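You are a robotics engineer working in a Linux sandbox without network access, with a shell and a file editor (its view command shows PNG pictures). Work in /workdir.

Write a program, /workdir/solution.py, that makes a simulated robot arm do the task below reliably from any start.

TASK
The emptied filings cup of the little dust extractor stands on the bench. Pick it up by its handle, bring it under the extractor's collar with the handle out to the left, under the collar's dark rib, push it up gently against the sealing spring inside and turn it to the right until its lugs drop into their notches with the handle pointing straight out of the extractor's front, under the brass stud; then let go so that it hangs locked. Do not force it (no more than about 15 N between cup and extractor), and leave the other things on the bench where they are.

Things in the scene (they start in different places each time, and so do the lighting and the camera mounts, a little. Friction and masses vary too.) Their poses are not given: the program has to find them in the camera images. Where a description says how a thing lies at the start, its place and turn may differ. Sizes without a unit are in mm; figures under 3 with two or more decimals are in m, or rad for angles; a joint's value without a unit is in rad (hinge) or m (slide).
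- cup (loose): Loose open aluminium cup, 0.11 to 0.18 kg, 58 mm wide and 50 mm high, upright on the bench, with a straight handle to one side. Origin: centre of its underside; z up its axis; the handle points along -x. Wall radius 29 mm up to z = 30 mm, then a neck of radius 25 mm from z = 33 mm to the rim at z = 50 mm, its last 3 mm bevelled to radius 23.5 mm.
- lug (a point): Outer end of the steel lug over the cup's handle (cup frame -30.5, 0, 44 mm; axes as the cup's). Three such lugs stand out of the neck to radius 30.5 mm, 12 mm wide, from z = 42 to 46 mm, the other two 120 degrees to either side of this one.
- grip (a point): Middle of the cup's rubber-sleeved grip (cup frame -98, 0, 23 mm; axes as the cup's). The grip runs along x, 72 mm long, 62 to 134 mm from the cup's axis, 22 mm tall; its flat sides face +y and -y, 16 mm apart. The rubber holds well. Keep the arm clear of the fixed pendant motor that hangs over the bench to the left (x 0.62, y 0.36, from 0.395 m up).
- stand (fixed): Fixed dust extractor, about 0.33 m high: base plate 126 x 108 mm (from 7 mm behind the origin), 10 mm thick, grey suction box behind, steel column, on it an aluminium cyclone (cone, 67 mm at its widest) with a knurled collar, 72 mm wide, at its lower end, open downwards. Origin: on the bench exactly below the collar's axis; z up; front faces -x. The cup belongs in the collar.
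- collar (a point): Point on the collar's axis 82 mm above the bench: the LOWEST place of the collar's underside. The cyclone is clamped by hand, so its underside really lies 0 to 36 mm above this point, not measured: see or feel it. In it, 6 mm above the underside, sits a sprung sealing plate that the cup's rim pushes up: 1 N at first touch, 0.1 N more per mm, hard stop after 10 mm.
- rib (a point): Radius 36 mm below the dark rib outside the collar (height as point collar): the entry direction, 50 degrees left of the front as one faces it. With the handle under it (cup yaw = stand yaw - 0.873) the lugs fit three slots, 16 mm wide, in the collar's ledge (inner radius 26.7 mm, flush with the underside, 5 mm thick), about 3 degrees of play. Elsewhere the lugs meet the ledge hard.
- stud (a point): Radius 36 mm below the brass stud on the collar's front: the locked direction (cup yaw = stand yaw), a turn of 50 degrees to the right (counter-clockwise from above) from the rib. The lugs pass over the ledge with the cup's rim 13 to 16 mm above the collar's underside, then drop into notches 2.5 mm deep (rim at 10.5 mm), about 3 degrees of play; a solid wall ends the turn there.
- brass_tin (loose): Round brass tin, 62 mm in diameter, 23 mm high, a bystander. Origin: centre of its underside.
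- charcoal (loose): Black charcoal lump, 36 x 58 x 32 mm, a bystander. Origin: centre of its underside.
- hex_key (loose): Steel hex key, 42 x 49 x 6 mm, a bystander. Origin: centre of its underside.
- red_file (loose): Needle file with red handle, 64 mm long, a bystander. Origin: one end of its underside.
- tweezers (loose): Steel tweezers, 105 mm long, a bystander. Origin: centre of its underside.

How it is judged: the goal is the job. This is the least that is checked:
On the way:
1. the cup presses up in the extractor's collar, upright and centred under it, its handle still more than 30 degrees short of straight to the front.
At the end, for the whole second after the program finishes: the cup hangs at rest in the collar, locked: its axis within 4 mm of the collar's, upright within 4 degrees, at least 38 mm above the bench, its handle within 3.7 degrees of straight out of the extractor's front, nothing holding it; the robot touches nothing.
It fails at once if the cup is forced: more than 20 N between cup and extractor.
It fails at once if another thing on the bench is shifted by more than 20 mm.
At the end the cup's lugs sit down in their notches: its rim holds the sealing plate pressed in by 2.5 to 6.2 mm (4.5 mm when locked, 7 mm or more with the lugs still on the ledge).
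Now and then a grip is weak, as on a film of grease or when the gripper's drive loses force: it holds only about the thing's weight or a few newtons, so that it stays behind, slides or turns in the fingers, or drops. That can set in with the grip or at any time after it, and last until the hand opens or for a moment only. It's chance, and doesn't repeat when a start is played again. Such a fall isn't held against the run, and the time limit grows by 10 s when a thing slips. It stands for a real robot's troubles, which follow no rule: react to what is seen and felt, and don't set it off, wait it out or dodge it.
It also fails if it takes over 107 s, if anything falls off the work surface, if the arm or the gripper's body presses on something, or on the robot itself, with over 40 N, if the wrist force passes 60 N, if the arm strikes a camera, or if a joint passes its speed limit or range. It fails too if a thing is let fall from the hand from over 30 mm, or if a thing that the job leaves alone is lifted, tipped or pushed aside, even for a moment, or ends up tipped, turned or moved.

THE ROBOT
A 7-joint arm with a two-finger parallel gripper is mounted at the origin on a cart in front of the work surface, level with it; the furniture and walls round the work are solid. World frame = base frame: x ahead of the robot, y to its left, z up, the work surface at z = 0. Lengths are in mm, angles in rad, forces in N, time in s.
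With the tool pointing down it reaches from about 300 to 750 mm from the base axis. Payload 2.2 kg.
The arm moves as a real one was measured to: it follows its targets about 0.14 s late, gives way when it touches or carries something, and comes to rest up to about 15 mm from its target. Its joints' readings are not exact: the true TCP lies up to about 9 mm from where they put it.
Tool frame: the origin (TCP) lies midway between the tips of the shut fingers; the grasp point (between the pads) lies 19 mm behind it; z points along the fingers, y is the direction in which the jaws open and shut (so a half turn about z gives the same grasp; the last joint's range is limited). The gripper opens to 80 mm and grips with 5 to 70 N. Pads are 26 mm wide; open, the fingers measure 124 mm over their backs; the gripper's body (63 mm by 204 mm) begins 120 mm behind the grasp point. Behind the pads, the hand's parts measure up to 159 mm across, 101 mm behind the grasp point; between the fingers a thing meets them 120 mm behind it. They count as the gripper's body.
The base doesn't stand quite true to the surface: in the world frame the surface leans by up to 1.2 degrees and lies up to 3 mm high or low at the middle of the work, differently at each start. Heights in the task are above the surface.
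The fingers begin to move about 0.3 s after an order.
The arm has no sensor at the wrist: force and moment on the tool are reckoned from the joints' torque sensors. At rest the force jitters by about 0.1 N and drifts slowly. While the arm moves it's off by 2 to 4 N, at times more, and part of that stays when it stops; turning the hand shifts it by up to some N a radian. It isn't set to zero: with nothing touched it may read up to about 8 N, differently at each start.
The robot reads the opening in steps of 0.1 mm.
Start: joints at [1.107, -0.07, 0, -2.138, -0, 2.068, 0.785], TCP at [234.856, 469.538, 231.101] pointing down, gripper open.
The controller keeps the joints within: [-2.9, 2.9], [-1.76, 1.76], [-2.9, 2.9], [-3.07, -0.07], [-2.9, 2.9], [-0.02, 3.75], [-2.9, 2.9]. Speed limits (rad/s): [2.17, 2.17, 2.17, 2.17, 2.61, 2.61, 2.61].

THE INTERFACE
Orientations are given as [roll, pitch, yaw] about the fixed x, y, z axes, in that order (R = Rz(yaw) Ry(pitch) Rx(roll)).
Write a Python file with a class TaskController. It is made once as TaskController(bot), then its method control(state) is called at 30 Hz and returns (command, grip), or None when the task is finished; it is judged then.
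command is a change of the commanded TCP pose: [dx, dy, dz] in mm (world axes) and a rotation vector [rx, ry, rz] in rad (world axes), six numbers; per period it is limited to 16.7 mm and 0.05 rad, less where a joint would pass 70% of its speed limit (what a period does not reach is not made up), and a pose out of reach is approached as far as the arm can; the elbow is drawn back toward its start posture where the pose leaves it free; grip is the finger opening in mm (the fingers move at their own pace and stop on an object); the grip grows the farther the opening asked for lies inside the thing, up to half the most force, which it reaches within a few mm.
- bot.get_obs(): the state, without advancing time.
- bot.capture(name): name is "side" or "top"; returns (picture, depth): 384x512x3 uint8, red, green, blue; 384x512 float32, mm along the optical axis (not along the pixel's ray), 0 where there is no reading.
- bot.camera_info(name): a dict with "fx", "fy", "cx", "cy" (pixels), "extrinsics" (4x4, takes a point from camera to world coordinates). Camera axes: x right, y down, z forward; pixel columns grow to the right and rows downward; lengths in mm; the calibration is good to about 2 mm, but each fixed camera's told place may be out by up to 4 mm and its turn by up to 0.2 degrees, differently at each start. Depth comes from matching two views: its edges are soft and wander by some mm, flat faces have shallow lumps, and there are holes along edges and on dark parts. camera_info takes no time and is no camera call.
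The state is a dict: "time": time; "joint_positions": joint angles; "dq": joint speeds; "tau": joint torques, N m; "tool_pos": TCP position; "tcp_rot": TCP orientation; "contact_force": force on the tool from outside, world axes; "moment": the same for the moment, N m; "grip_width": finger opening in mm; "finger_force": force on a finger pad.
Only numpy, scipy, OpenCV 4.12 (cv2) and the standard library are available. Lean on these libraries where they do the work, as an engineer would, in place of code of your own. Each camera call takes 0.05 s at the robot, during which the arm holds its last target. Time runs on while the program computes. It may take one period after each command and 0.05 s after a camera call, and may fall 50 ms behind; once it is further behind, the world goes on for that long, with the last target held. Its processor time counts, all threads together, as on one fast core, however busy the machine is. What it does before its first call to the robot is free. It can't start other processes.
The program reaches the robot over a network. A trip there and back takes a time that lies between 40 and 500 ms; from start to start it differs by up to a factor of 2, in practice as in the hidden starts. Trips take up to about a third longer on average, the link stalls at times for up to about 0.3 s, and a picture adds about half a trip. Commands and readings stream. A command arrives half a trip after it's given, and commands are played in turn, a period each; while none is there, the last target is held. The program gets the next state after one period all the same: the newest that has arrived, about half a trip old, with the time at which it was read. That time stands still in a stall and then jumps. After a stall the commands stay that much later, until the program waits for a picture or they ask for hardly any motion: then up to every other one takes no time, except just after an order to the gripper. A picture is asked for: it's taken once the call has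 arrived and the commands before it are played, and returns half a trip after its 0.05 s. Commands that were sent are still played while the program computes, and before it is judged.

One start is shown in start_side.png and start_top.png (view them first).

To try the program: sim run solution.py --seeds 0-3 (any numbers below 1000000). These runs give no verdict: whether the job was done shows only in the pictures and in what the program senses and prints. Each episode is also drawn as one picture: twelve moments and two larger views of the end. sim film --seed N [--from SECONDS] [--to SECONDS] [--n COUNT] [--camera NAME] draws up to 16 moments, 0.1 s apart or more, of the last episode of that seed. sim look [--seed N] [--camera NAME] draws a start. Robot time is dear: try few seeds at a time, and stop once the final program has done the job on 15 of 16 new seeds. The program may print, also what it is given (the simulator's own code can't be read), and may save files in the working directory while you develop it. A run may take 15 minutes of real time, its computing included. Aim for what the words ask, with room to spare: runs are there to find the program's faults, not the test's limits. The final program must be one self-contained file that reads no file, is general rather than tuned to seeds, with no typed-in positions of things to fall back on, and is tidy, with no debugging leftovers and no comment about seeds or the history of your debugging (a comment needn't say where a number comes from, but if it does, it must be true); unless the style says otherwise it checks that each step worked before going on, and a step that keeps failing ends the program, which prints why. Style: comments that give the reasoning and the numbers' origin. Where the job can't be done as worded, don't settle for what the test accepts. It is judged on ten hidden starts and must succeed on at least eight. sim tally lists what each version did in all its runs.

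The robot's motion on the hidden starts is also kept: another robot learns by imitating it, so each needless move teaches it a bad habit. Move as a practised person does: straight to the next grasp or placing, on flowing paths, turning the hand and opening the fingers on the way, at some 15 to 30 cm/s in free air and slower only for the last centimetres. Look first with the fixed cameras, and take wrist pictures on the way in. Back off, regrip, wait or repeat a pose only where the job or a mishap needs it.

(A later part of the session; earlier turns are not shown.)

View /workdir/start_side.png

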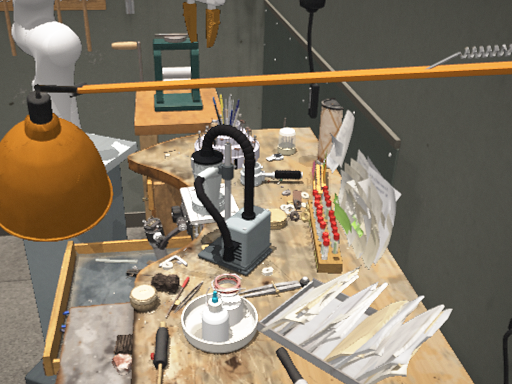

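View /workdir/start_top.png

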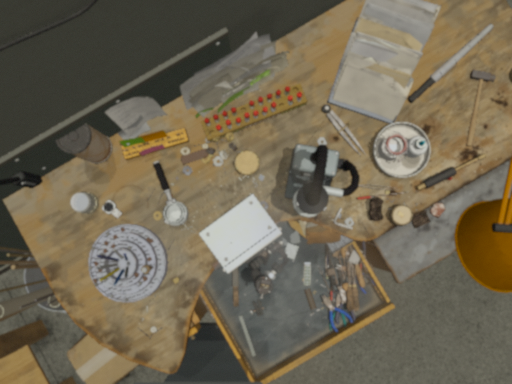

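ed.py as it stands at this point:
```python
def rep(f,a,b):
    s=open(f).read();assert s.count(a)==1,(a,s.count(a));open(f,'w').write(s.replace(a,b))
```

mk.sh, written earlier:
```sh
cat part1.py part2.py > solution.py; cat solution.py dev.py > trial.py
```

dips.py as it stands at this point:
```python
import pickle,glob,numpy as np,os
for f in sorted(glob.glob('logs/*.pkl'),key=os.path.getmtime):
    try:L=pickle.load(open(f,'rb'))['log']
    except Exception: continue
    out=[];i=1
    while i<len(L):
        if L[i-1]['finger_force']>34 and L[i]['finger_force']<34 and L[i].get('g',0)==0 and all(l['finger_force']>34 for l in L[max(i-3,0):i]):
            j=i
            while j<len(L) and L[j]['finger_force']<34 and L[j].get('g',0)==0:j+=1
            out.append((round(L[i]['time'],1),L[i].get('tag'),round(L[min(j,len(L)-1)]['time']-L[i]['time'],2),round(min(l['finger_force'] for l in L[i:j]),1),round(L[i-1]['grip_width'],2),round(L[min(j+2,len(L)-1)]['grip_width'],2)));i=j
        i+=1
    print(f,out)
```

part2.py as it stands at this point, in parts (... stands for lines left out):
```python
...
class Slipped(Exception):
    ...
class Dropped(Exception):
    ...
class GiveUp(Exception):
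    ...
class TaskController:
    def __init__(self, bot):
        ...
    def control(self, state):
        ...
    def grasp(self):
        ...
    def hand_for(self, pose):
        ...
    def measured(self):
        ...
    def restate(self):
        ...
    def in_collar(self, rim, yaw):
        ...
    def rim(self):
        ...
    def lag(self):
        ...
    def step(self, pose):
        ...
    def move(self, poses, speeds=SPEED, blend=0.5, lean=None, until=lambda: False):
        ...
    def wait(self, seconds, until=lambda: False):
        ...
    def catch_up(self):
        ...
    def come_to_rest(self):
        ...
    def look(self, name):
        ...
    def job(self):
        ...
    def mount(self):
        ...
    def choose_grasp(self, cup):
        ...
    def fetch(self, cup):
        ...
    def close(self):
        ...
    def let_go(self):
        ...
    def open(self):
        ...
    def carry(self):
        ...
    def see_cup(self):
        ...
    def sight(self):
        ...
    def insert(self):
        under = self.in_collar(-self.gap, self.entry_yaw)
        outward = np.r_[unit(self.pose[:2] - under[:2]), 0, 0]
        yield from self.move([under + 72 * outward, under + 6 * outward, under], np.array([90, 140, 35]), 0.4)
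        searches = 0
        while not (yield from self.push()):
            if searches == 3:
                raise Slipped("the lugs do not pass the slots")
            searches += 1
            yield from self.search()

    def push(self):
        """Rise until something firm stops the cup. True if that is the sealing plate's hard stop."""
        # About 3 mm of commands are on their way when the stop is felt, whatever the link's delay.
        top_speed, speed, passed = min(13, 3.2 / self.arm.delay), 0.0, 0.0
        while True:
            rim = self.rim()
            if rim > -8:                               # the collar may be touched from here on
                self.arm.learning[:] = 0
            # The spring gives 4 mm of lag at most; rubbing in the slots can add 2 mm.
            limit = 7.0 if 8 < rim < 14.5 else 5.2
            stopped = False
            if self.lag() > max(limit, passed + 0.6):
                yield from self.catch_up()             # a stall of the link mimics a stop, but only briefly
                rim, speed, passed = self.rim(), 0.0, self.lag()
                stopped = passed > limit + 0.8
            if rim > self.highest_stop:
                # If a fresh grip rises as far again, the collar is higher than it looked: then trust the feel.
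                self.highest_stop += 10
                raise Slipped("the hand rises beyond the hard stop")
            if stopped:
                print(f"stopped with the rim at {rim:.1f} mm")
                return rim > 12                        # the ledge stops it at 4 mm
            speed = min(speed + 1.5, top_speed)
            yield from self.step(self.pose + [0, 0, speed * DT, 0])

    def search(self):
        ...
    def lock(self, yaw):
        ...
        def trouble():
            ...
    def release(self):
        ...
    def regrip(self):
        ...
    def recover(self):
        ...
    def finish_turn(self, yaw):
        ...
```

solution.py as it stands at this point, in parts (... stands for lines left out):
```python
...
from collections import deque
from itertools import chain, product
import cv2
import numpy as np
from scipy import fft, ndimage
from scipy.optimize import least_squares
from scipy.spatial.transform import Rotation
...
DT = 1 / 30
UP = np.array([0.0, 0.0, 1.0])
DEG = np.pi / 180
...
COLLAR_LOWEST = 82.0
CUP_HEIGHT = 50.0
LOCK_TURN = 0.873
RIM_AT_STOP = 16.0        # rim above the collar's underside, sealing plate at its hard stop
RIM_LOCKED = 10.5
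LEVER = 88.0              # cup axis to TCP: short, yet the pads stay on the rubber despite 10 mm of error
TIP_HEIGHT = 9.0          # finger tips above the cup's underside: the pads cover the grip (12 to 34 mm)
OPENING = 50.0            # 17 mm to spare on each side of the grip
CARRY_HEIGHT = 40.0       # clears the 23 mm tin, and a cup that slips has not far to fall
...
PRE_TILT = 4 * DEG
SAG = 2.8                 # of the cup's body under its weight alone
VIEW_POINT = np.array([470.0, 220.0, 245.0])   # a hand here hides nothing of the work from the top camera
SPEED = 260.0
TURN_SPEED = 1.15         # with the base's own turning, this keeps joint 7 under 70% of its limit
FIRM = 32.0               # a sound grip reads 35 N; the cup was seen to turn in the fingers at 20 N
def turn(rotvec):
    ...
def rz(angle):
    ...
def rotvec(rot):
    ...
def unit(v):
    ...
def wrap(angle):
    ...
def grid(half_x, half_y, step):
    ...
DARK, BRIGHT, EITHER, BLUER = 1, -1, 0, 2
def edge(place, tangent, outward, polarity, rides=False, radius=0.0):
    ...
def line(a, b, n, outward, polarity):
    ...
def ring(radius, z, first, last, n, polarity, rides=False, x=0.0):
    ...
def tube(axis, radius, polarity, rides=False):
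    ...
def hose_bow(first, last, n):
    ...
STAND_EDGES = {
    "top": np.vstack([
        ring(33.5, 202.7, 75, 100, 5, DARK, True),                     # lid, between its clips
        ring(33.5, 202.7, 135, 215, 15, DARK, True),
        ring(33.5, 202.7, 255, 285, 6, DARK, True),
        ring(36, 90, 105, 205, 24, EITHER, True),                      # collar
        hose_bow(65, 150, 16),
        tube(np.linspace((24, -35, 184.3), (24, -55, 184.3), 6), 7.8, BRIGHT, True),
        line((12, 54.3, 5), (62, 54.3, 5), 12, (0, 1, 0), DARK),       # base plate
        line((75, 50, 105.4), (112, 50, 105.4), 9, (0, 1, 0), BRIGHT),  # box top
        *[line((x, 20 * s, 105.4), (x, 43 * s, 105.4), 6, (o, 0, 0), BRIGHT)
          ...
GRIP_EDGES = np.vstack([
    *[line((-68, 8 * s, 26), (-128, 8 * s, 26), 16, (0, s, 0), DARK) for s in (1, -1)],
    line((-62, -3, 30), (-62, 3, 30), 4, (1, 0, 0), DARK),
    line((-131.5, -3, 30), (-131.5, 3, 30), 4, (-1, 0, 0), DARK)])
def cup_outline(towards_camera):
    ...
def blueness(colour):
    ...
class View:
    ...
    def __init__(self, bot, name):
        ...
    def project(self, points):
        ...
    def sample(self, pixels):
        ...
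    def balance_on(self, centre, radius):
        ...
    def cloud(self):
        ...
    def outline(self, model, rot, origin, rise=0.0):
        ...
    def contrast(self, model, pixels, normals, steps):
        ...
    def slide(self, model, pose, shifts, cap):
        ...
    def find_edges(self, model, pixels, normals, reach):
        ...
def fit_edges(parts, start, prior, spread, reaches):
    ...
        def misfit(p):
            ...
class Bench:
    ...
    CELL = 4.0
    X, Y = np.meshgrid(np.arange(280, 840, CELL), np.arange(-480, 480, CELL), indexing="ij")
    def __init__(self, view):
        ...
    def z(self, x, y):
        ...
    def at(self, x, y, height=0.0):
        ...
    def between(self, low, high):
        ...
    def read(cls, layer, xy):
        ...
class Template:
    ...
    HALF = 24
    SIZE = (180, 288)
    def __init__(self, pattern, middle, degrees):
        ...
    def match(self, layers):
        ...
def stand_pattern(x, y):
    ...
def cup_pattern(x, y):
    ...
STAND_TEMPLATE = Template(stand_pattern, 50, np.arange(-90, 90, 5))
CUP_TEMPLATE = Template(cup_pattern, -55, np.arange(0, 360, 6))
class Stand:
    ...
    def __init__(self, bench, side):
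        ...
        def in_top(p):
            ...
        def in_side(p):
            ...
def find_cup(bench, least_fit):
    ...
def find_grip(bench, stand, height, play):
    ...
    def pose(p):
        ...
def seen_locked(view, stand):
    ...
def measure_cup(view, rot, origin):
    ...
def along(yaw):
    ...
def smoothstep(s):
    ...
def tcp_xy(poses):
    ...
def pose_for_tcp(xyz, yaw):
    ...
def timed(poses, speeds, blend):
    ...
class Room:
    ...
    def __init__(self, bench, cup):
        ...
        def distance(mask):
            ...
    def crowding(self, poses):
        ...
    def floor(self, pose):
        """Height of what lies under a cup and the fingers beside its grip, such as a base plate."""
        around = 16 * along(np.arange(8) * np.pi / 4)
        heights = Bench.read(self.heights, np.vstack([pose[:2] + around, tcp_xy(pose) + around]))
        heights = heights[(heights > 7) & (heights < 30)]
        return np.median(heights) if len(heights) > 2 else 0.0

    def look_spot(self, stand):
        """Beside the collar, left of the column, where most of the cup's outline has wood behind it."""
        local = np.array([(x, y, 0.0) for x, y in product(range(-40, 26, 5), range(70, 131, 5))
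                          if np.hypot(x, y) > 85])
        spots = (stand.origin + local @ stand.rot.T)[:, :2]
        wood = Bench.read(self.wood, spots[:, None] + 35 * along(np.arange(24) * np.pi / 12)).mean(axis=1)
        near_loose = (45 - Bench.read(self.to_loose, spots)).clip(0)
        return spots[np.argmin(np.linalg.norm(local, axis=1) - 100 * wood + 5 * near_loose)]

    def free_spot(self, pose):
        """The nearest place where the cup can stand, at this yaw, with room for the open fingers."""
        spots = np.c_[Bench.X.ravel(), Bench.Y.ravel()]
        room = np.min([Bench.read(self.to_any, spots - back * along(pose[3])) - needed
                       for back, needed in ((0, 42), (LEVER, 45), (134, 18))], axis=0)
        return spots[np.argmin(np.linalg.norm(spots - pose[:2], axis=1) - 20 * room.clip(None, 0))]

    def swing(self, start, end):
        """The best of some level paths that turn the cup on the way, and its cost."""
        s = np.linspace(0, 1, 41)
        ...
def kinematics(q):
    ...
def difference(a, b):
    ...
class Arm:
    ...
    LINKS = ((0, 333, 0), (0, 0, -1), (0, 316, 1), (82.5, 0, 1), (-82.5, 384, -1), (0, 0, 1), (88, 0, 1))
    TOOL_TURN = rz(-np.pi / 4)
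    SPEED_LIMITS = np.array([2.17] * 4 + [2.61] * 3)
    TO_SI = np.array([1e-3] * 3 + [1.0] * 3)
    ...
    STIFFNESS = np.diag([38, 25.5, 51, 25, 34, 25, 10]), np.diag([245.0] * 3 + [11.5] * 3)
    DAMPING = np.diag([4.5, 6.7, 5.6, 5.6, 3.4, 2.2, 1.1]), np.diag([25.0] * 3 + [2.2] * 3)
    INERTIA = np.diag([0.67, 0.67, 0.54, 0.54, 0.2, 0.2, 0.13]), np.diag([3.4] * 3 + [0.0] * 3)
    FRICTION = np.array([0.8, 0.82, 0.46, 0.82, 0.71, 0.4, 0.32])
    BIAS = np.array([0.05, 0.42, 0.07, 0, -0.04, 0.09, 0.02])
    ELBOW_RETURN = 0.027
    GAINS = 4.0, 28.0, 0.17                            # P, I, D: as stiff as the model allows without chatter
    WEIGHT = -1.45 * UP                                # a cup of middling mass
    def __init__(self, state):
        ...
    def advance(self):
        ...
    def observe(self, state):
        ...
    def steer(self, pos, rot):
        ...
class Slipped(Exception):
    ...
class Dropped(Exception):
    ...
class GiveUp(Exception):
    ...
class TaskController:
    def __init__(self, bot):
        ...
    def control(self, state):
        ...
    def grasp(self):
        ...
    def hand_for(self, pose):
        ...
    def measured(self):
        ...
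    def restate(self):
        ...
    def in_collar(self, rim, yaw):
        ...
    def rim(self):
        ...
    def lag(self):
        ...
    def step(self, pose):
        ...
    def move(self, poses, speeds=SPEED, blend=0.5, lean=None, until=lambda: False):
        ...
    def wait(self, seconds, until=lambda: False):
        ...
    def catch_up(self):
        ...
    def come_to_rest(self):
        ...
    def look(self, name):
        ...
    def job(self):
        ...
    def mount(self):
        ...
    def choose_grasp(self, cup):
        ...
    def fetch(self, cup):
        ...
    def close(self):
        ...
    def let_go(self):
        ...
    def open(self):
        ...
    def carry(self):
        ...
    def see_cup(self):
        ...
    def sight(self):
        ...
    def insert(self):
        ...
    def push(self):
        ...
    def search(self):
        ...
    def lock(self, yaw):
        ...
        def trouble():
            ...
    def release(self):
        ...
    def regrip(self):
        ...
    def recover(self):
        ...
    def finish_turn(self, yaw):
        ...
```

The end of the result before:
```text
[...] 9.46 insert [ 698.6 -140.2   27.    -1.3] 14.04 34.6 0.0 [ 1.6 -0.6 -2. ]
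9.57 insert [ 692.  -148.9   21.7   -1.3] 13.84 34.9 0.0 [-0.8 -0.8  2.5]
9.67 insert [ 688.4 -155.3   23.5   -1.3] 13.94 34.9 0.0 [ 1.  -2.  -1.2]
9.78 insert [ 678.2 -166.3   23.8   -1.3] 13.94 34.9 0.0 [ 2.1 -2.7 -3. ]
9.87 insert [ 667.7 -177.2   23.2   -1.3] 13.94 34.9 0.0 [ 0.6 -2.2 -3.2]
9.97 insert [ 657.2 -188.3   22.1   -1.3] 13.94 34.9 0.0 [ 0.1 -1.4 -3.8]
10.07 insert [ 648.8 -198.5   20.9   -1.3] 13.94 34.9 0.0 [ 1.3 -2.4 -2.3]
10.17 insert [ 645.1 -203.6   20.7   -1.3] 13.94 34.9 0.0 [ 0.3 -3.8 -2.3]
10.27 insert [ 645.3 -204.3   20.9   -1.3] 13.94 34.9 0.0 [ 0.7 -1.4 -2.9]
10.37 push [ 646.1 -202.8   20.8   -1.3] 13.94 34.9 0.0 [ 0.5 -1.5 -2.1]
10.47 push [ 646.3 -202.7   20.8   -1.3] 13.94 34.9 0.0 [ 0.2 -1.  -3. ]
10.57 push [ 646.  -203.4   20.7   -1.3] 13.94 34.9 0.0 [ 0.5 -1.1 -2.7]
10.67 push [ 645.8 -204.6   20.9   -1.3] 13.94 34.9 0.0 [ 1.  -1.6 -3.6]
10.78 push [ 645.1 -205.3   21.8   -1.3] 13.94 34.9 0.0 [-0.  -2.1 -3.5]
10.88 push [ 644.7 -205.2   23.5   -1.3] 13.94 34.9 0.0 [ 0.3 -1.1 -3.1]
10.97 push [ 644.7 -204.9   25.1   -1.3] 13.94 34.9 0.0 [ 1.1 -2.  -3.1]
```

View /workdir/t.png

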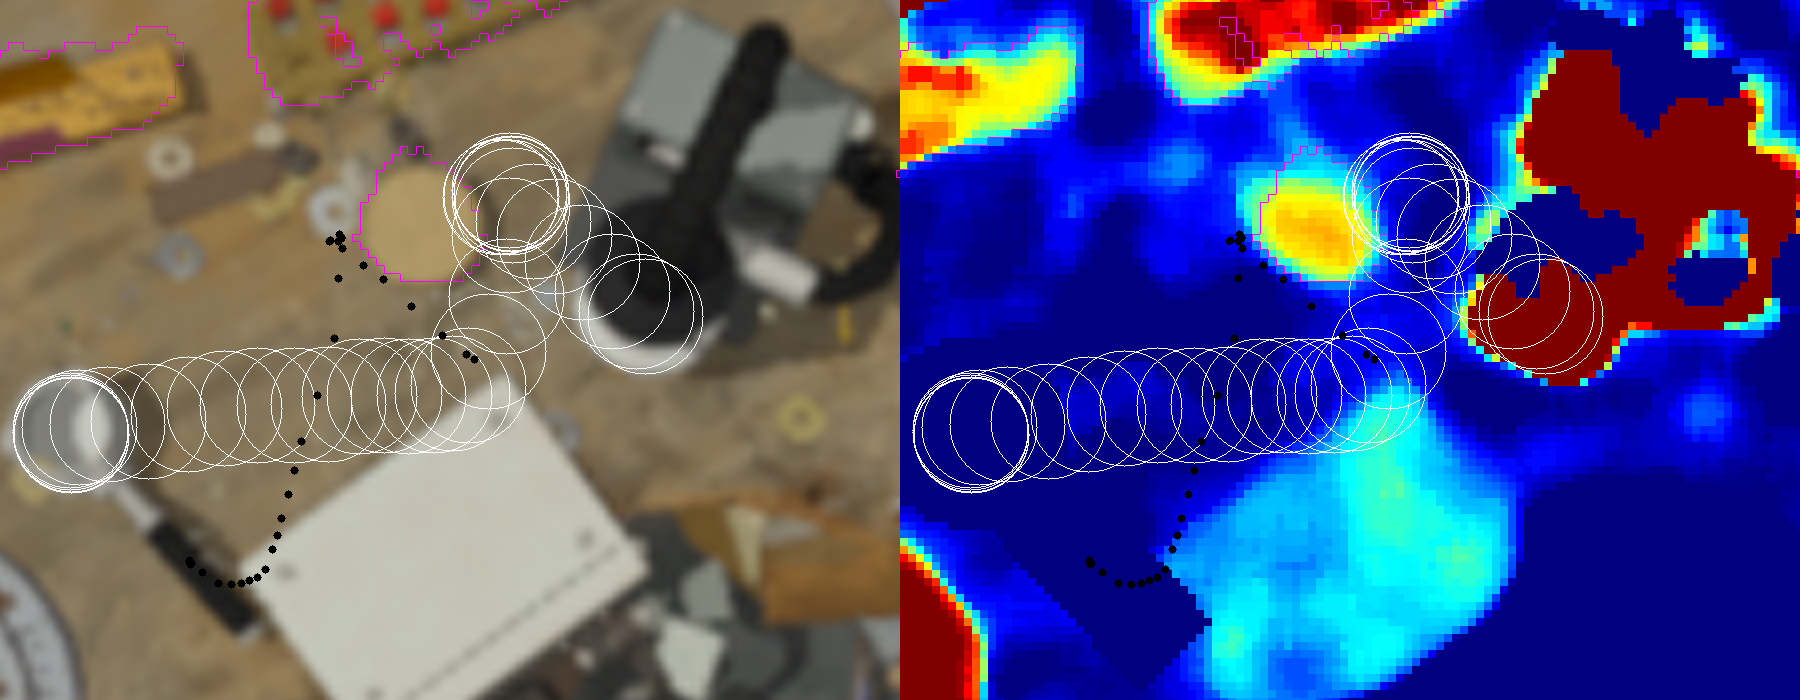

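```bash
cd /workdir; cp solution.py old.py; cat > e6.py <<'E'
from ed import rep
f='part1.py'
s=open(f).read()
a=s.index('    def look_spot');b=s.index('    def free_spot')
s=s[:a]+'''    def look_spot(self, stand):
        """Beside the collar, with a clear way in and as much wood as possible behind the cup's outline."""
        local = np.array([(x, y, 0.0) for x, y in product(range(-80, 26, 5), range(35, 131, 5))
                          if np.hypot(x, y) > 85])
        spots = (stand.origin + local @ stand.rot.T)[:, :2]
        wood = Bench.read(self.wood, spots[:, None] + 35 * along(np.arange(24) * np.pi / 12)).mean(axis=1)
        # A low collar brings the cup below the top of the tin, and the finger tips close to it. Cup,
        # stem, fingers and grip therefore keep some 12 mm from loose things all the way in.
        way_in = np.linspace(spots, stand.axis, 8)
        crowding = np.max([radius - Bench.read(self.to_loose, way_in - back * along(stand.yaw - LOCK_TURN))
                           for back, radius in ((0, 42), (50, 20), (LEVER, 35), (130, 20))], axis=(0, 1))
        return spots[np.argmin(np.linalg.norm(local, axis=1) - 100 * wood + 8 * crowding.clip(0))]

'''+s[b:]
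open(f,'w').write(s)
E
python e6.py; sh mk.sh; cat > ls.py <<'E'
import pickle,sys,glob,os,io,contextlib,old
from solution import *
np.set_printoptions(suppress=True,precision=0,linewidth=150)
T=[];seen=set()
for f in sorted(glob.glob('logs/*.pkl'),key=os.path.getmtime)[::-1]:
    o=pickle.load(open(f,'rb'));V=[]
    try:
      for n,d,st,m in o['pics'][:2]:
        v=View.__new__(View);v.__dict__.update(d);V.append(v)
      key=tuple(V[0].eye.round(2));V[0].image
    except Exception: continue
    if key in seen:continue
    seen.add(key);v=V[0]
    b=Bench(v);s=Stand(b,V[1])
    with contextlib.redirect_stdout(io.StringIO()):cup=find_cup(b,.5)
    r=Room(b,cup);sp=r.look_spot(s);so=old.Room.look_spot(r,s)
    e=s.yaw-LOCK_TURN;w=np.linspace(sp,s.axis,8)
    poses,c=min([r.swing(np.insert(cup,2,40),np.r_[sp,34,e+2*np.pi*k]) for k in(-1,0,1)],key=lambda x:x[1])
    print(f,round(s.underside),(so-s.axis)@s.rot[:2,:2],(sp-s.axis)@s.rot[:2,:2],np.array([Bench.read(r.to_loose,w-k*along(e)).min() for k in(0,50,88,130)]),'carry',np.array([Bench.read(r.to_loose,poses[:,:2]-k*along(poses[:,3])).min() for k in(0,88,130)]))
    S=3;a=cv2.resize(v.sample(v.project(b.at(b.X,b.Y,20.))).clip(0,255).astype('u1')[...,::-1],None,fx=S,fy=S,interpolation=cv2.INTER_CUBIC)
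    m=cv2.resize((r.to_loose==0).astype('u1'),None,fx=S,fy=S,interpolation=0);cv2.drawContours(a,cv2.findContours(m,1,1)[0],-1,(255,0,255))
    px=lambda p:(int(((p[1]+480)/4+.5)*S),int(((p[0]-280)/4+.5)*S))
    cv2.circle(a,px(so),22,(0,0,255));cv2.circle(a,px(sp),22,(0,255,0));cv2.line(a,px(sp),px(sp-134*along(e)),(0,255,0))
    for p in poses[::2]:cv2.circle(a,px(p),1,(255,255,0),-1);cv2.circle(a,px(tcp_xy(p)),1,(0,0,0),-1)
    T.append(a[150:390,130:450][::-1,::-1])
while len(T)%6:T.append(T[0]*0)
cv2.imwrite('t.png',np.vstack([np.hstack(T[i:i+6]) for i in range(0,len(T),6)]))
E
python ls.py
```

View /workdir/t.png

```text
logs/3975.pkl 85 [26. 86.] [-64.  56.] [54. 46. 42. 52.] carry [ 44.  86. 117.]
logs/3264.pkl 93 [21. 91.] [21. 91.] [ 46.  47.  68. 101.] carry [ 45.  68. 102.]
logs/3135.pkl 109 [26. 96.] [26. 96.] [ 63.  63.  81. 113.] carry [ 57.  81. 111.]
logs/2933.pkl 117 [ 6. 86.] [ 6. 91.] [42. 31. 46. 75.] carry [42. 44. 48.]
logs/2910.pkl 114 [21. 91.] [21. 91.] [76. 48. 40. 56.] carry [38. 40. 56.]
logs/2670.pkl 83 [-14.  86.] [-9. 86.] [43. 40. 56. 80.] carry [43. 54. 42.]
logs/2649.pkl 104 [11. 91.] [11. 91.] [45. 47. 66. 96.] carry [45. 66. 88.]
logs/2603.pkl 100 [26. 91.] [26. 91.] [ 48.  56.  80. 115.] carry [ 47.  80. 116.]
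logs/2582.pkl 105 [-24.  86.] [-19.  86.] [43. 43. 61. 80.] carry [43. 66. 92.]
logs/2561.pkl 98 [-19.  86.] [-14.  86.] [ 41.  63.  82. 104.] carry [ 41.  87. 121.]
logs/2443.pkl 91 [-4. 86.] [-4. 86.] [ 48.  57.  76. 102.] carry [48. 27.  0.]
logs/2439.pkl 116 [-34.  81.] [-49.  71.] [67. 72. 77. 93.] carry [ 62. 116. 141.]
logs/2441.pkl 86 [-34.  81.] [-29.  81.] [42. 46. 59. 74.] carry [42. 47. 33.]
logs/2442.pkl 107 [26. 91.] [26. 91.] [75. 54. 56. 76.] carry [56. 48. 15.]
logs/2188.pkl 118 [ 11. 101.] [ 11. 101.] [66. 44. 51. 70.] carry [50. 51. 70.]
logs/2164.pkl 104 [26. 96.] [26. 96.] [72. 56. 66. 89.] carry [62. 65. 31.]
logs/2167.pkl 105 [16. 86.] [21. 86.] [44. 27. 47. 80.] carry [44. 47. 79.]
logs/2135.pkl 96 [-39.  81.] [-34.  81.] [43. 37. 49. 61.] carry [43. 59. 85.]
logs/1983.pkl 89 [-14.  86.] [-14.  86.] [ 58.  68.  87. 109.] carry [ 51.  91. 100.]
logs/1980.pkl 101 [16. 86.] [16. 86.] [66. 54. 65. 90.] carry [51. 58. 50.]
logs/1947.pkl 108 [11. 86.] [11. 86.] [ 84.  77.  91. 114.] carry [ 57.  91. 114.]
logs/1946.pkl 85 [-14. 101.] [-14. 101.] [ 44.  70.  90. 112.] carry [44. 77. 40.]
logs/1944.pkl 87 [-4. 86.] [ 6. 86.] [44. 30. 45. 73.] carry [43. 45. 75.]
logs/1755.pkl 95 [ 6. 86.] [-9. 86.] [44. 23. 36. 60.] carry [38. 36. 65.]
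logs/1730.pkl 118 [ 6. 86.] [-4. 86.] [48. 30. 36. 57.] carry [47. 36. 44.]
logs/1724.pkl 106 [26. 86.] [11. 86.] [42. 22. 35. 66.] carry [39. 35. 67.]
logs/1632.pkl 95 [26. 91.] [26. 91.] [ 52.  62.  85. 119.] carry [47. 77. 76.]
```

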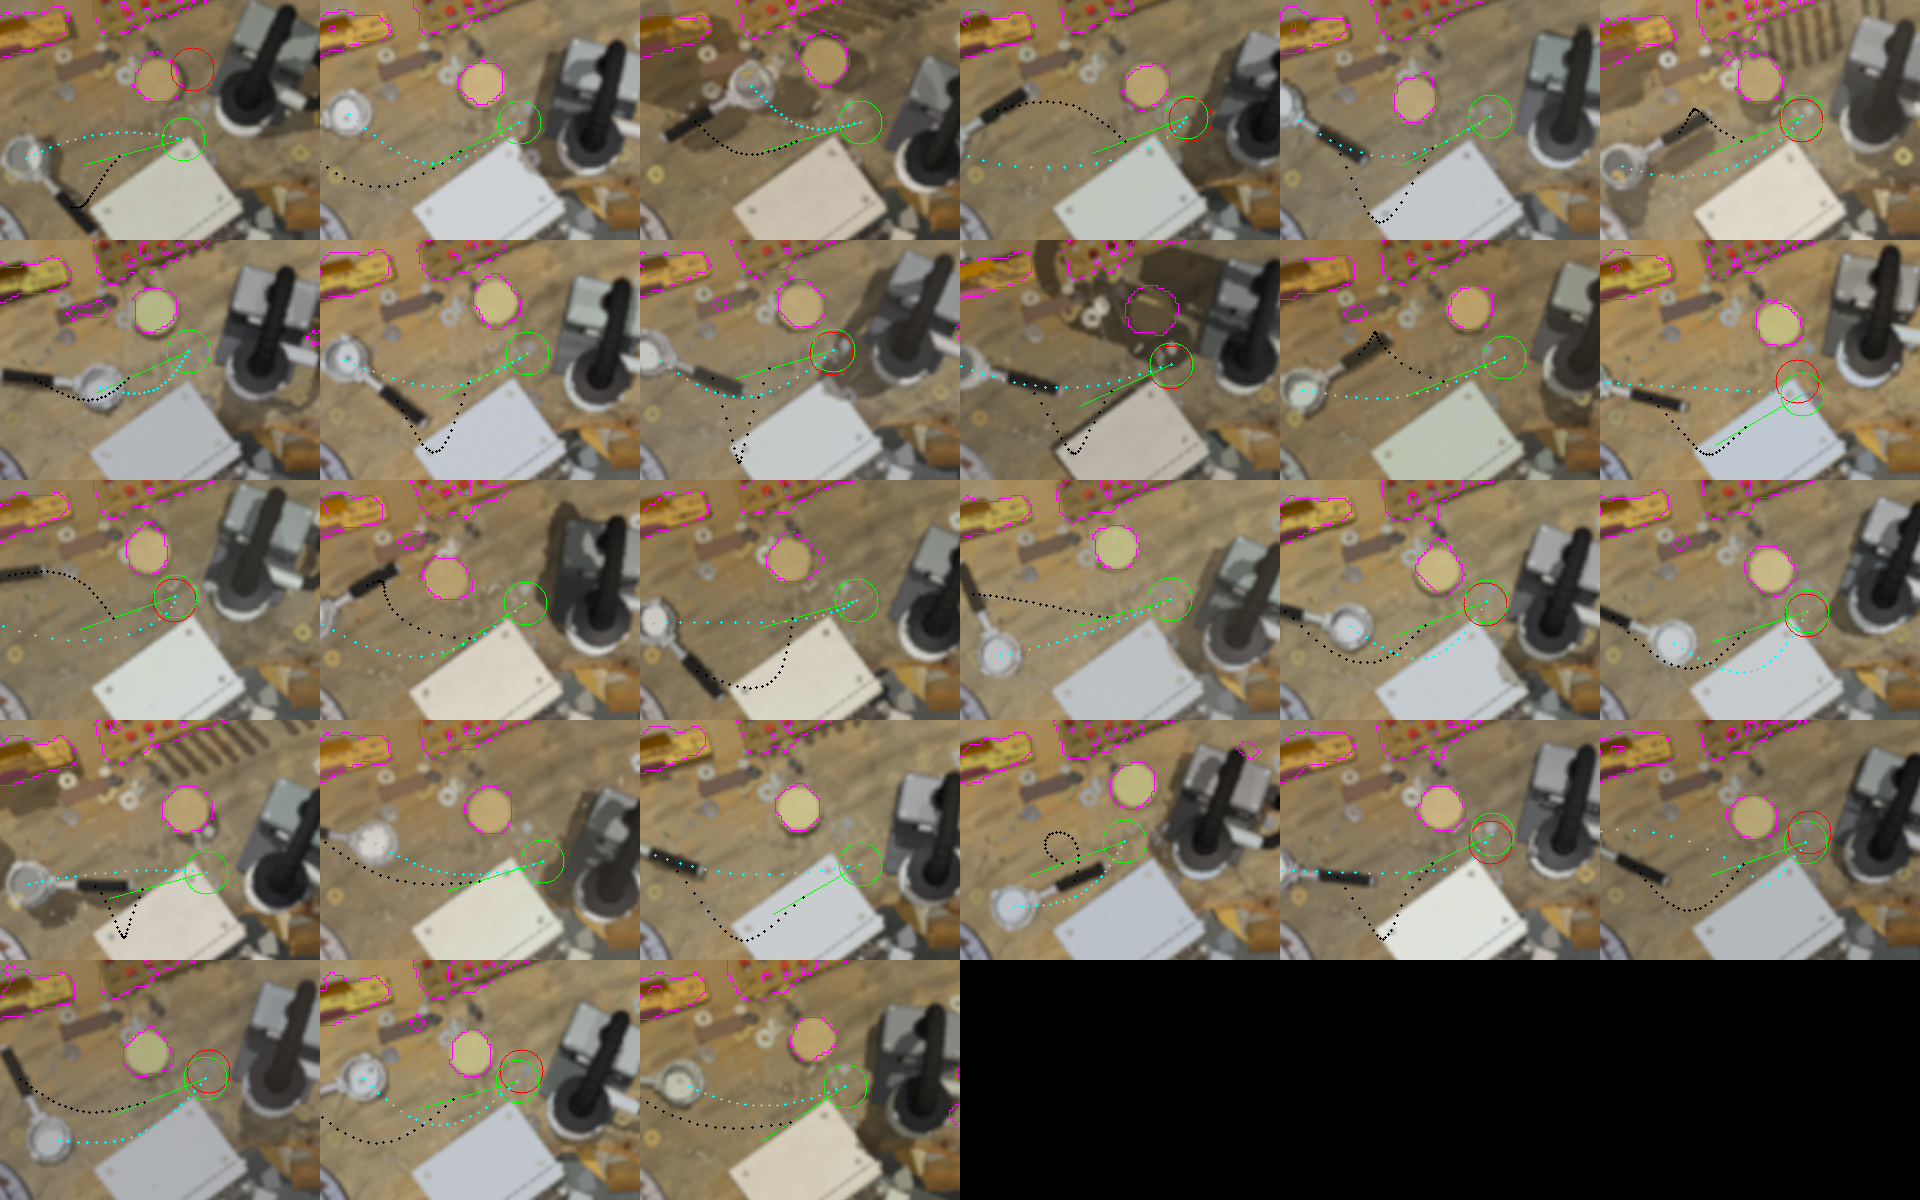

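```bash
cd /workdir; cat > e7.py <<'E'
from ed import rep
rep('part2.py',"return rim > 12                        # the ledge stops it at 4 mm","return rim > 11                        # midway between the ledge (4 mm) and the hard stop")
rep('part2.py',"if searches == 3:","if searches == 4:")
E
python e7.py; sh mk.sh; sim run trial.py --seeds 112,12,13; sim tally | tail -1
```

```text
seed 112: ran (20.37 s, 0.29 s of it while the program computed)
  peaks (forces smoothed over 0.04 s; joint_speed as a share of its limit): {'wrist_N': 5.66, 'joint_speed': 0.45}
  printed:
    likeliest cup: (586, 82), yaw 43 deg, match 0.81, fit 0.98
    cup seen [-1.7  4.7 -0.8] mm from its expected place, fit 0.98
    stopped with the rim at 19.0 mm
    lowered: rim at 11.0 mm, hand held up by 5.9 mm
    grip seen +0.8 mm from its locked height, fit 0.96
    the cup hangs locked
    logs/4087.pkl cpu [0.0022 0.0069 0.4931] delay 0.125
seed 12: ran (19.06 s, 0.36 s of it while the program computed)
  peaks (forces smoothed over 0.04 s; joint_speed as a share of its limit): {'wrist_N': 5.91, 'joint_speed': 0.41}
  printed:
    likeliest cup: (581, 19), yaw 247 deg, match 0.80, fit 1.00
    cup seen [ 1.5  1.3 -4.6] mm from its expected place, fit 0.80
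    stopped with the rim at 18.0 mm
    lowered: rim at 9.6 mm, hand held up by 5.4 mm
    grip seen -1.0 mm from its locked height, fit 1.00
    the cup hangs locked
    logs/4088.pkl cpu [0.0024 0.0077 0.6012] delay 0.133
seed 13: ran (21.77 s, 0.36 s of it while the program computed)
  peaks (forces smoothed over 0.04 s; joint_speed as a share of its limit): {'wrist_N': 5.94, 'joint_speed': 0.46}
  printed:
    likeliest cup: (659, 193), yaw 97 deg, match 0.72, fit 1.00
    cup seen [ 1.2  4.5 -1.9] mm from its expected place, fit 1.00
    stopped with the rim at 16.1 mm
    lowered: rim at 8.6 mm, hand held up by 6.1 mm
    grip seen -0.3 mm from its locked height, fit 1.00
    the cup hangs locked
    logs/4090.pkl cpu [0.0026 0.0067 0.6115] delay 0.158
seed 12 drawn, picture: /workdir/pics/film_84_12.png
seed 13 drawn, picture: /workdir/pics/film_84_13.png
seed 112 drawn, picture: /workdir/pics/film_84_112.png
3 run
The program as it stands hasn't run.
```

```bash
cd /workdir; sim tally | tail -2; sim run solution.py --seeds 200-203; sim tally | tail -1
```

```text
version 24, trial.py: 3 runs, on seeds 12-13,112; peak wrist force 6 N, highest fall 0 mm, largest shift of a thing to be left alone 0 mm
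The program as it stands hasn't run.
seed 200: ran (19.29 s, 0.28 s of it while the program computed)
  peaks (forces smoothed over 0.04 s; joint_speed as a share of its limit): {'wrist_N': 5.73, 'joint_speed': 0.42}
  printed:
    likeliest cup: (633, -11), yaw 291 deg, match 0.81, fit 1.00
    cup seen [ 1.2 -2.5 -1.8] mm from its expected place, fit 0.86
    stopped with the rim at 17.0 mm
    lowered: rim at 7.8 mm, hand held up by 4.8 mm
    grip seen +1.0 mm from its locked height, fit 0.75
    the cup hangs locked
seed 201: ran (24.57 s, 0.42 s of it while the program computed)
  peaks (forces smoothed over 0.04 s; joint_speed as a share of its limit): {'wrist_N': 4.92, 'joint_speed': 0.45}
  printed:
    likeliest cup: (611, 99), yaw 240 deg, match 0.85, fit 1.00
    7.0 s: the grip lost its force; setting the cup down to take it anew
    cup seen [ 8.2  0.7 -3.1] mm from its expected place, fit 1.00
    cup seen [ 5.3 -0.  -4. ] mm from its expected place, fit 1.00
    stopped with the rim at 18.5 mm
    lowered: rim at 8.9 mm, hand held up by 4.4 mm
    grip seen +1.4 mm from its locked height, fit 0.96
    the cup hangs locked
seed 202: ran (19.49 s, 0.33 s of it while the program computed)
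  peaks (forces smoothed over 0.04 s; joint_speed as a share of its limit): {'wrist_N': 6.77, 'joint_speed': 0.42}
  printed:
    likeliest cup: (663, 78), yaw 20 deg, match 0.85, fit 1.00
    cup seen [ 0.6  2.5 -2.8] mm from its expected place, fit 0.98
    stopped with the rim at 15.9 mm
    lowered: rim at 7.8 mm, hand held up by 5.9 mm
    grip seen +1.8 mm from its locked height, fit 0.79
    the cup hangs locked
seed 203: ran (19.61 s, 0.33 s of it while the program computed)
  peaks (forces smoothed over 0.04 s; joint_speed as a share of its limit): {'wrist_N': 6.31, 'joint_speed': 0.48}
  printed:
    likeliest cup: (610, -5), yaw 237 deg, match 0.81, fit 0.99
    cup seen [ 4.3  1.  -3.8] mm from its expected place, fit 0.95
    stopped with the rim at 18.9 mm
    lowered: rim at 9.9 mm, hand held up by 4.9 mm
    grip seen -0.5 mm from its locked height, fit 1.00
    the cup hangs locked
seed 200 drawn, picture: /workdir/pics/film_88_200.png
seed 201 drawn, picture: /workdir/pics/film_88_201.png
seed 202 drawn, picture: /workdir/pics/film_88_202.png
seed 203 drawn, picture: /workdir/pics/film_88_203.png
4 run
version 25, solution.py as it stands: 4 runs, on seeds 200-203; peak wrist force 7 N, highest fall 0 mm, largest shift of a thing to be left alone 0 mm
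```

```bash
cd /workdir; sim run solution.py --seeds 204-207; sim tally | tail -1
```

```text
seed 204: ran (20.52 s, 0.33 s of it while the program computed)
  peaks (forces smoothed over 0.04 s; joint_speed as a share of its limit): {'wrist_N': 6.17, 'joint_speed': 0.5}
  printed:
    likeliest cup: (614, 112), yaw 125 deg, match 0.76, fit 0.98
    cup seen [ 3.8  3.4 -3.4] mm from its expected place, fit 0.98
    stopped with the rim at 17.5 mm
    lowered: rim at 9.0 mm, hand held up by 5.4 mm
    grip seen +0.3 mm from its locked height, fit 1.00
    the cup hangs locked
seed 205: ran (22.34 s, 0.37 s of it while the program computed)
  peaks (forces smoothed over 0.04 s; joint_speed as a share of its limit): {'wrist_N': 5.93, 'joint_speed': 0.51}
  printed:
    likeliest cup: (592, 17), yaw 115 deg, match 0.80, fit 0.99
    cup seen [-1.   2.8 -3.4] mm from its expected place, fit 0.98
    stopped with the rim at 18.9 mm
    lowered: rim at 10.6 mm, hand held up by 5.3 mm
    grip seen -1.1 mm from its locked height, fit 0.96
    the cup hangs locked
seed 206: ran (31.22 s, 0.33 s of it while the program computed)
  peaks (forces smoothed over 0.04 s; joint_speed as a share of its limit): {'wrist_N': 5.4, 'joint_speed': 0.39}
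  printed:
    likeliest cup: (601, 40), yaw 281 deg, match 0.76, fit 1.00
    cup seen [-0.7  0.2 -9.9] mm from its expected place, fit 1.00
    11.9 s: the hand rises beyond the hard stop; setting the cup down to take it anew
    cup seen [3.2 1.  0.4] mm from its expected place, fit 1.00
    cup seen [ 2.3  0.6 -2.7] mm from its expected place, fit 1.00
    stopped with the rim at 19.0 mm
    lowered: rim at 9.3 mm, hand held up by 4.1 mm
    grip seen +0.7 mm from its locked height, fit 1.00
    the cup hangs locked
seed 207: ran (21.02 s, 0.27 s of it while the program computed)
  peaks (forces smoothed over 0.04 s; joint_speed as a share of its limit): {'wrist_N': 5.97, 'joint_speed': 0.47}
  printed:
    likeliest cup: (615, 152), yaw 110 deg, match 0.87, fit 0.98
    cup seen [-5.7  3.  -2.4] mm from its expected place, fit 0.93
    stopped with the rim at 18.5 mm
    lowered: rim at 9.8 mm, hand held up by 5.2 mm
    grip seen +0.3 mm from its locked height, fit 0.75
    the cup hangs locked
seed 204 drawn, picture: /workdir/pics/film_92_204.png
seed 205 drawn, picture: /workdir/pics/film_92_205.png
seed 206 drawn, picture: /workdir/pics/film_92_206.png
seed 207 drawn, picture: /workdir/pics/film_92_207.png
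4 run
version 25, solution.py as it stands: 8 runs, on seeds 200-207; peak wrist force 7 N, highest fall 0 mm, largest shift of a thing to be left alone 0 mm
```

```bash
cd /workdir; sim run solution.py --seeds 208-211; sim tally | tail -1
```

```text
seed 208: ran (38.75 s, 0.42 s of it while the program computed)
  peaks (forces smoothed over 0.04 s; joint_speed as a share of its limit): {'wrist_N': 6.46, 'joint_speed': 0.43}
  printed:
    likeliest cup: (594, 111), yaw 51 deg, match 0.83, fit 0.98
    cup seen [ 2.2 -0.6 -8.6] mm from its expected place, fit 0.95
    13.6 s: the hand rises beyond the hard stop; setting the cup down to take it anew
    cup seen [-1.6  1.4 -8.8] mm from its expected place, fit 1.00
    21.6 s: the grip lost its force; setting the cup down to take it anew
    cup seen [-1.4  1.8 -4.5] mm from its expected place, fit 1.00
    cup seen [ 1.1  2.7 -3.2] mm from its expected place, fit 0.95
    stopped with the rim at 18.5 mm
    lowered: rim at 8.5 mm, hand held up by 3.8 mm
    grip seen -1.1 mm from its locked height, fit 1.00
    the cup hangs locked
seed 209: ran (18.84 s, 0.32 s of it while the program computed)
  peaks (forces smoothed over 0.04 s; joint_speed as a share of its limit): {'wrist_N': 5.3, 'joint_speed': 0.38}
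  printed:
    likeliest cup: (596, -16), yaw 255 deg, match 0.84, fit 0.89
    cup seen [ 1.8  0.5 -1.1] mm from its expected place, fit 0.89
    stopped with the rim at 18.7 mm
    lowered: rim at 10.0 mm, hand held up by 5.1 mm
    grip seen -0.6 mm from its locked height, fit 0.96
    the cup hangs locked
seed 210: ran (20.69 s, 0.33 s of it while the program computed)
  peaks (forces smoothed over 0.04 s; joint_speed as a share of its limit): {'wrist_N': 6.0, 'joint_speed': 0.46}
  printed:
    likeliest cup: (651, 47), yaw 65 deg, match 0.82, fit 0.93
    cup seen [ 0.3 -5.5 -1.4] mm from its expected place, fit 0.84
    stopped with the rim at 16.8 mm
    lowered: rim at 7.6 mm, hand held up by 4.8 mm
    grip seen +2.4 mm from its locked height, fit 0.75
    the cup hangs locked
seed 211: ran (21.36 s, 0.3 s of it while the program computed)
  peaks (forces smoothed over 0.04 s; joint_speed as a share of its limit): {'wrist_N': 6.7, 'joint_speed': 0.47}
  printed:
    likeliest cup: (668, 110), yaw 86 deg, match 0.85, fit 0.99
    cup seen [-2.   3.4 -3. ] mm from its expected place, fit 1.00
    stopped with the rim at 18.2 mm
    lowered: rim at 10.6 mm, hand held up by 6.3 mm
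    grip seen +1.7 mm from its locked height, fit 1.00
    the cup hangs locked
seed 208 drawn, picture: /workdir/pics/film_96_208.png
seed 209 drawn, picture: /workdir/pics/film_96_209.png
seed 210 drawn, picture: /workdir/pics/film_96_210.png
seed 211 drawn, picture: /workdir/pics/film_96_211.png
4 run
version 25, solution.py as it stands: 12 runs, on seeds 200-211; peak wrist force 7 N, highest fall 0 mm, largest shift of a thing to be left alone 0 mm
```

```bash
cd /workdir; sim run solution.py --seeds 212-215; sim tally | tail -1
```

```text
seed 212: ran (20.8 s, 0.45 s of it while the program computed)
  peaks (forces smoothed over 0.04 s; joint_speed as a share of its limit): {'wrist_N': 6.85, 'joint_speed': 0.45}
  printed:
    likeliest cup: (628, 165), yaw 56 deg, match 0.81, fit 1.00
    cup seen [ 3.3 -2.8 -4.4] mm from its expected place, fit 0.61
    stopped with the rim at 18.9 mm
    lowered: rim at 10.3 mm, hand held up by 5.3 mm
    grip seen +1.9 mm from its locked height, fit 1.00
    the cup hangs locked
seed 213: ran (40.27 s, 0.74 s of it while the program computed)
  peaks (forces smoothed over 0.04 s; joint_speed as a share of its limit): {'wrist_N': 5.32, 'joint_speed': 0.42}
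  printed:
    likeliest cup: (617, 144), yaw 49 deg, match 0.85, fit 0.99
    cup seen [-2.6  0.2 -5.3] mm from its expected place, fit 0.98
    13.7 s: the hand rises beyond the hard stop; setting the cup down to take it anew
    cup seen [ 3.4 -0.1 -0.6] mm from its expected place, fit 0.98
    cup seen [-1.2 -2.1 -5.1] mm from its expected place, fit 0.98
    22.2 s: the grip lost its force; setting the cup down to take it anew
    cup seen [4.6 3.2 1.8] mm from its expected place, fit 1.00
    cup seen [-0.1  2.3 -3.7] mm from its expected place, fit 1.00
    stopped with the rim at 17.2 mm
    lowered: rim at 7.3 mm, hand held up by 4.3 mm
    grip seen +1.0 mm from its locked height, fit 0.96
    the cup hangs locked
seed 214: ran (20.49 s, 0.42 s of it while the program computed)
  peaks (forces smoothed over 0.04 s; joint_speed as a share of its limit): {'wrist_N': 6.54, 'joint_speed': 0.38}
  printed:
    likeliest cup: (660, 116), yaw 23 deg, match 0.84, fit 1.00
    cup seen [-0.6 -0.6 -2.8] mm from its expected place, fit 0.86
    stopped with the rim at 17.7 mm
    lowered: rim at 8.7 mm, hand held up by 4.9 mm
    grip seen +0.7 mm from its locked height, fit 0.96
    the cup hangs locked
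seed 215: ran (19.46 s, 0.28 s of it while the program computed)
  peaks (forces smoothed over 0.04 s; joint_speed as a share of its limit): {'wrist_N': 6.41, 'joint_speed': 0.37}
  printed:
    likeliest cup: (584, 69), yaw 272 deg, match 0.82, fit 1.00
    cup seen [ 2.9  3.6 -4.4] mm from its expected place, fit 1.00
    stopped with the rim at 18.4 mm
    lowered: rim at 9.7 mm, hand held up by 5.0 mm
    grip seen -0.9 mm from its locked height, fit 1.00
    the cup hangs locked
seed 212 drawn, picture: /workdir/pics/film_100_212.png
seed 213 drawn, picture: /workdir/pics/film_100_213.png
seed 214 drawn, picture: /workdir/pics/film_100_214.png
seed 215 drawn, picture: /workdir/pics/film_100_215.png
4 run
version 25, solution.py as it stands: 16 runs, on seeds 200-215; peak wrist force 7 N, highest fall 0 mm, largest shift of a thing to be left alone 0 mm
```

```bash
cd /workdir; cp solution.py ver.py; cat >> ver.py <<'E'
_T=TaskController
class TaskController(_T):
    def job(s):
        yield from super().job()
        s.arm.learning[:]=1
        yield from s.move([np.r_[s.pose[:2],225,s.pose[3]],pose_for_tcp(VIEW_POINT,s.pose[3])],blend=.7)
        b=Bench(s.look("top"))
        f=find_grip(b,s.stand,s.in_collar(RIM_LOCKED,0)[2],0)
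        print('handle vs front, deg',f and round((f[0][2]-s.stand.yaw)/DEG,2))
E
sim run ver.py --seeds 210-212 | grep -E "^seed|handle|lowered|grip seen"; cat part1.py part2.py | cmp - solution.py; grep -nE "seed|open\(\"|open\('|debug|pickle" solution.py
```

```text
seed 210: ran (37.78 s, 0.42 s of it while the program computed)
    lowered: rim at 6.9 mm, hand held up by 4.3 mm
    grip seen +2.7 mm from its locked height, fit 0.79
    handle vs front, deg -0.91
seed 211: ran (24.5 s, 0.31 s of it while the program computed)
    lowered: rim at 10.4 mm, hand held up by 6.2 mm
    grip seen +1.7 mm from its locked height, fit 1.00
    handle vs front, deg -0.61
seed 212: ran (23.72 s, 0.13 s of it while the program computed)
    lowered: rim at 10.3 mm, hand held up by 5.4 mm
    grip seen +1.6 mm from its locked height, fit 1.00
    handle vs front, deg -0.57
seed 210 drawn, picture: /workdir/pics/film_103_210.png
seed 211 drawn, picture: /workdir/pics/film_103_211.png
seed 212 drawn, picture: /workdir/pics/film_103_212.png
```

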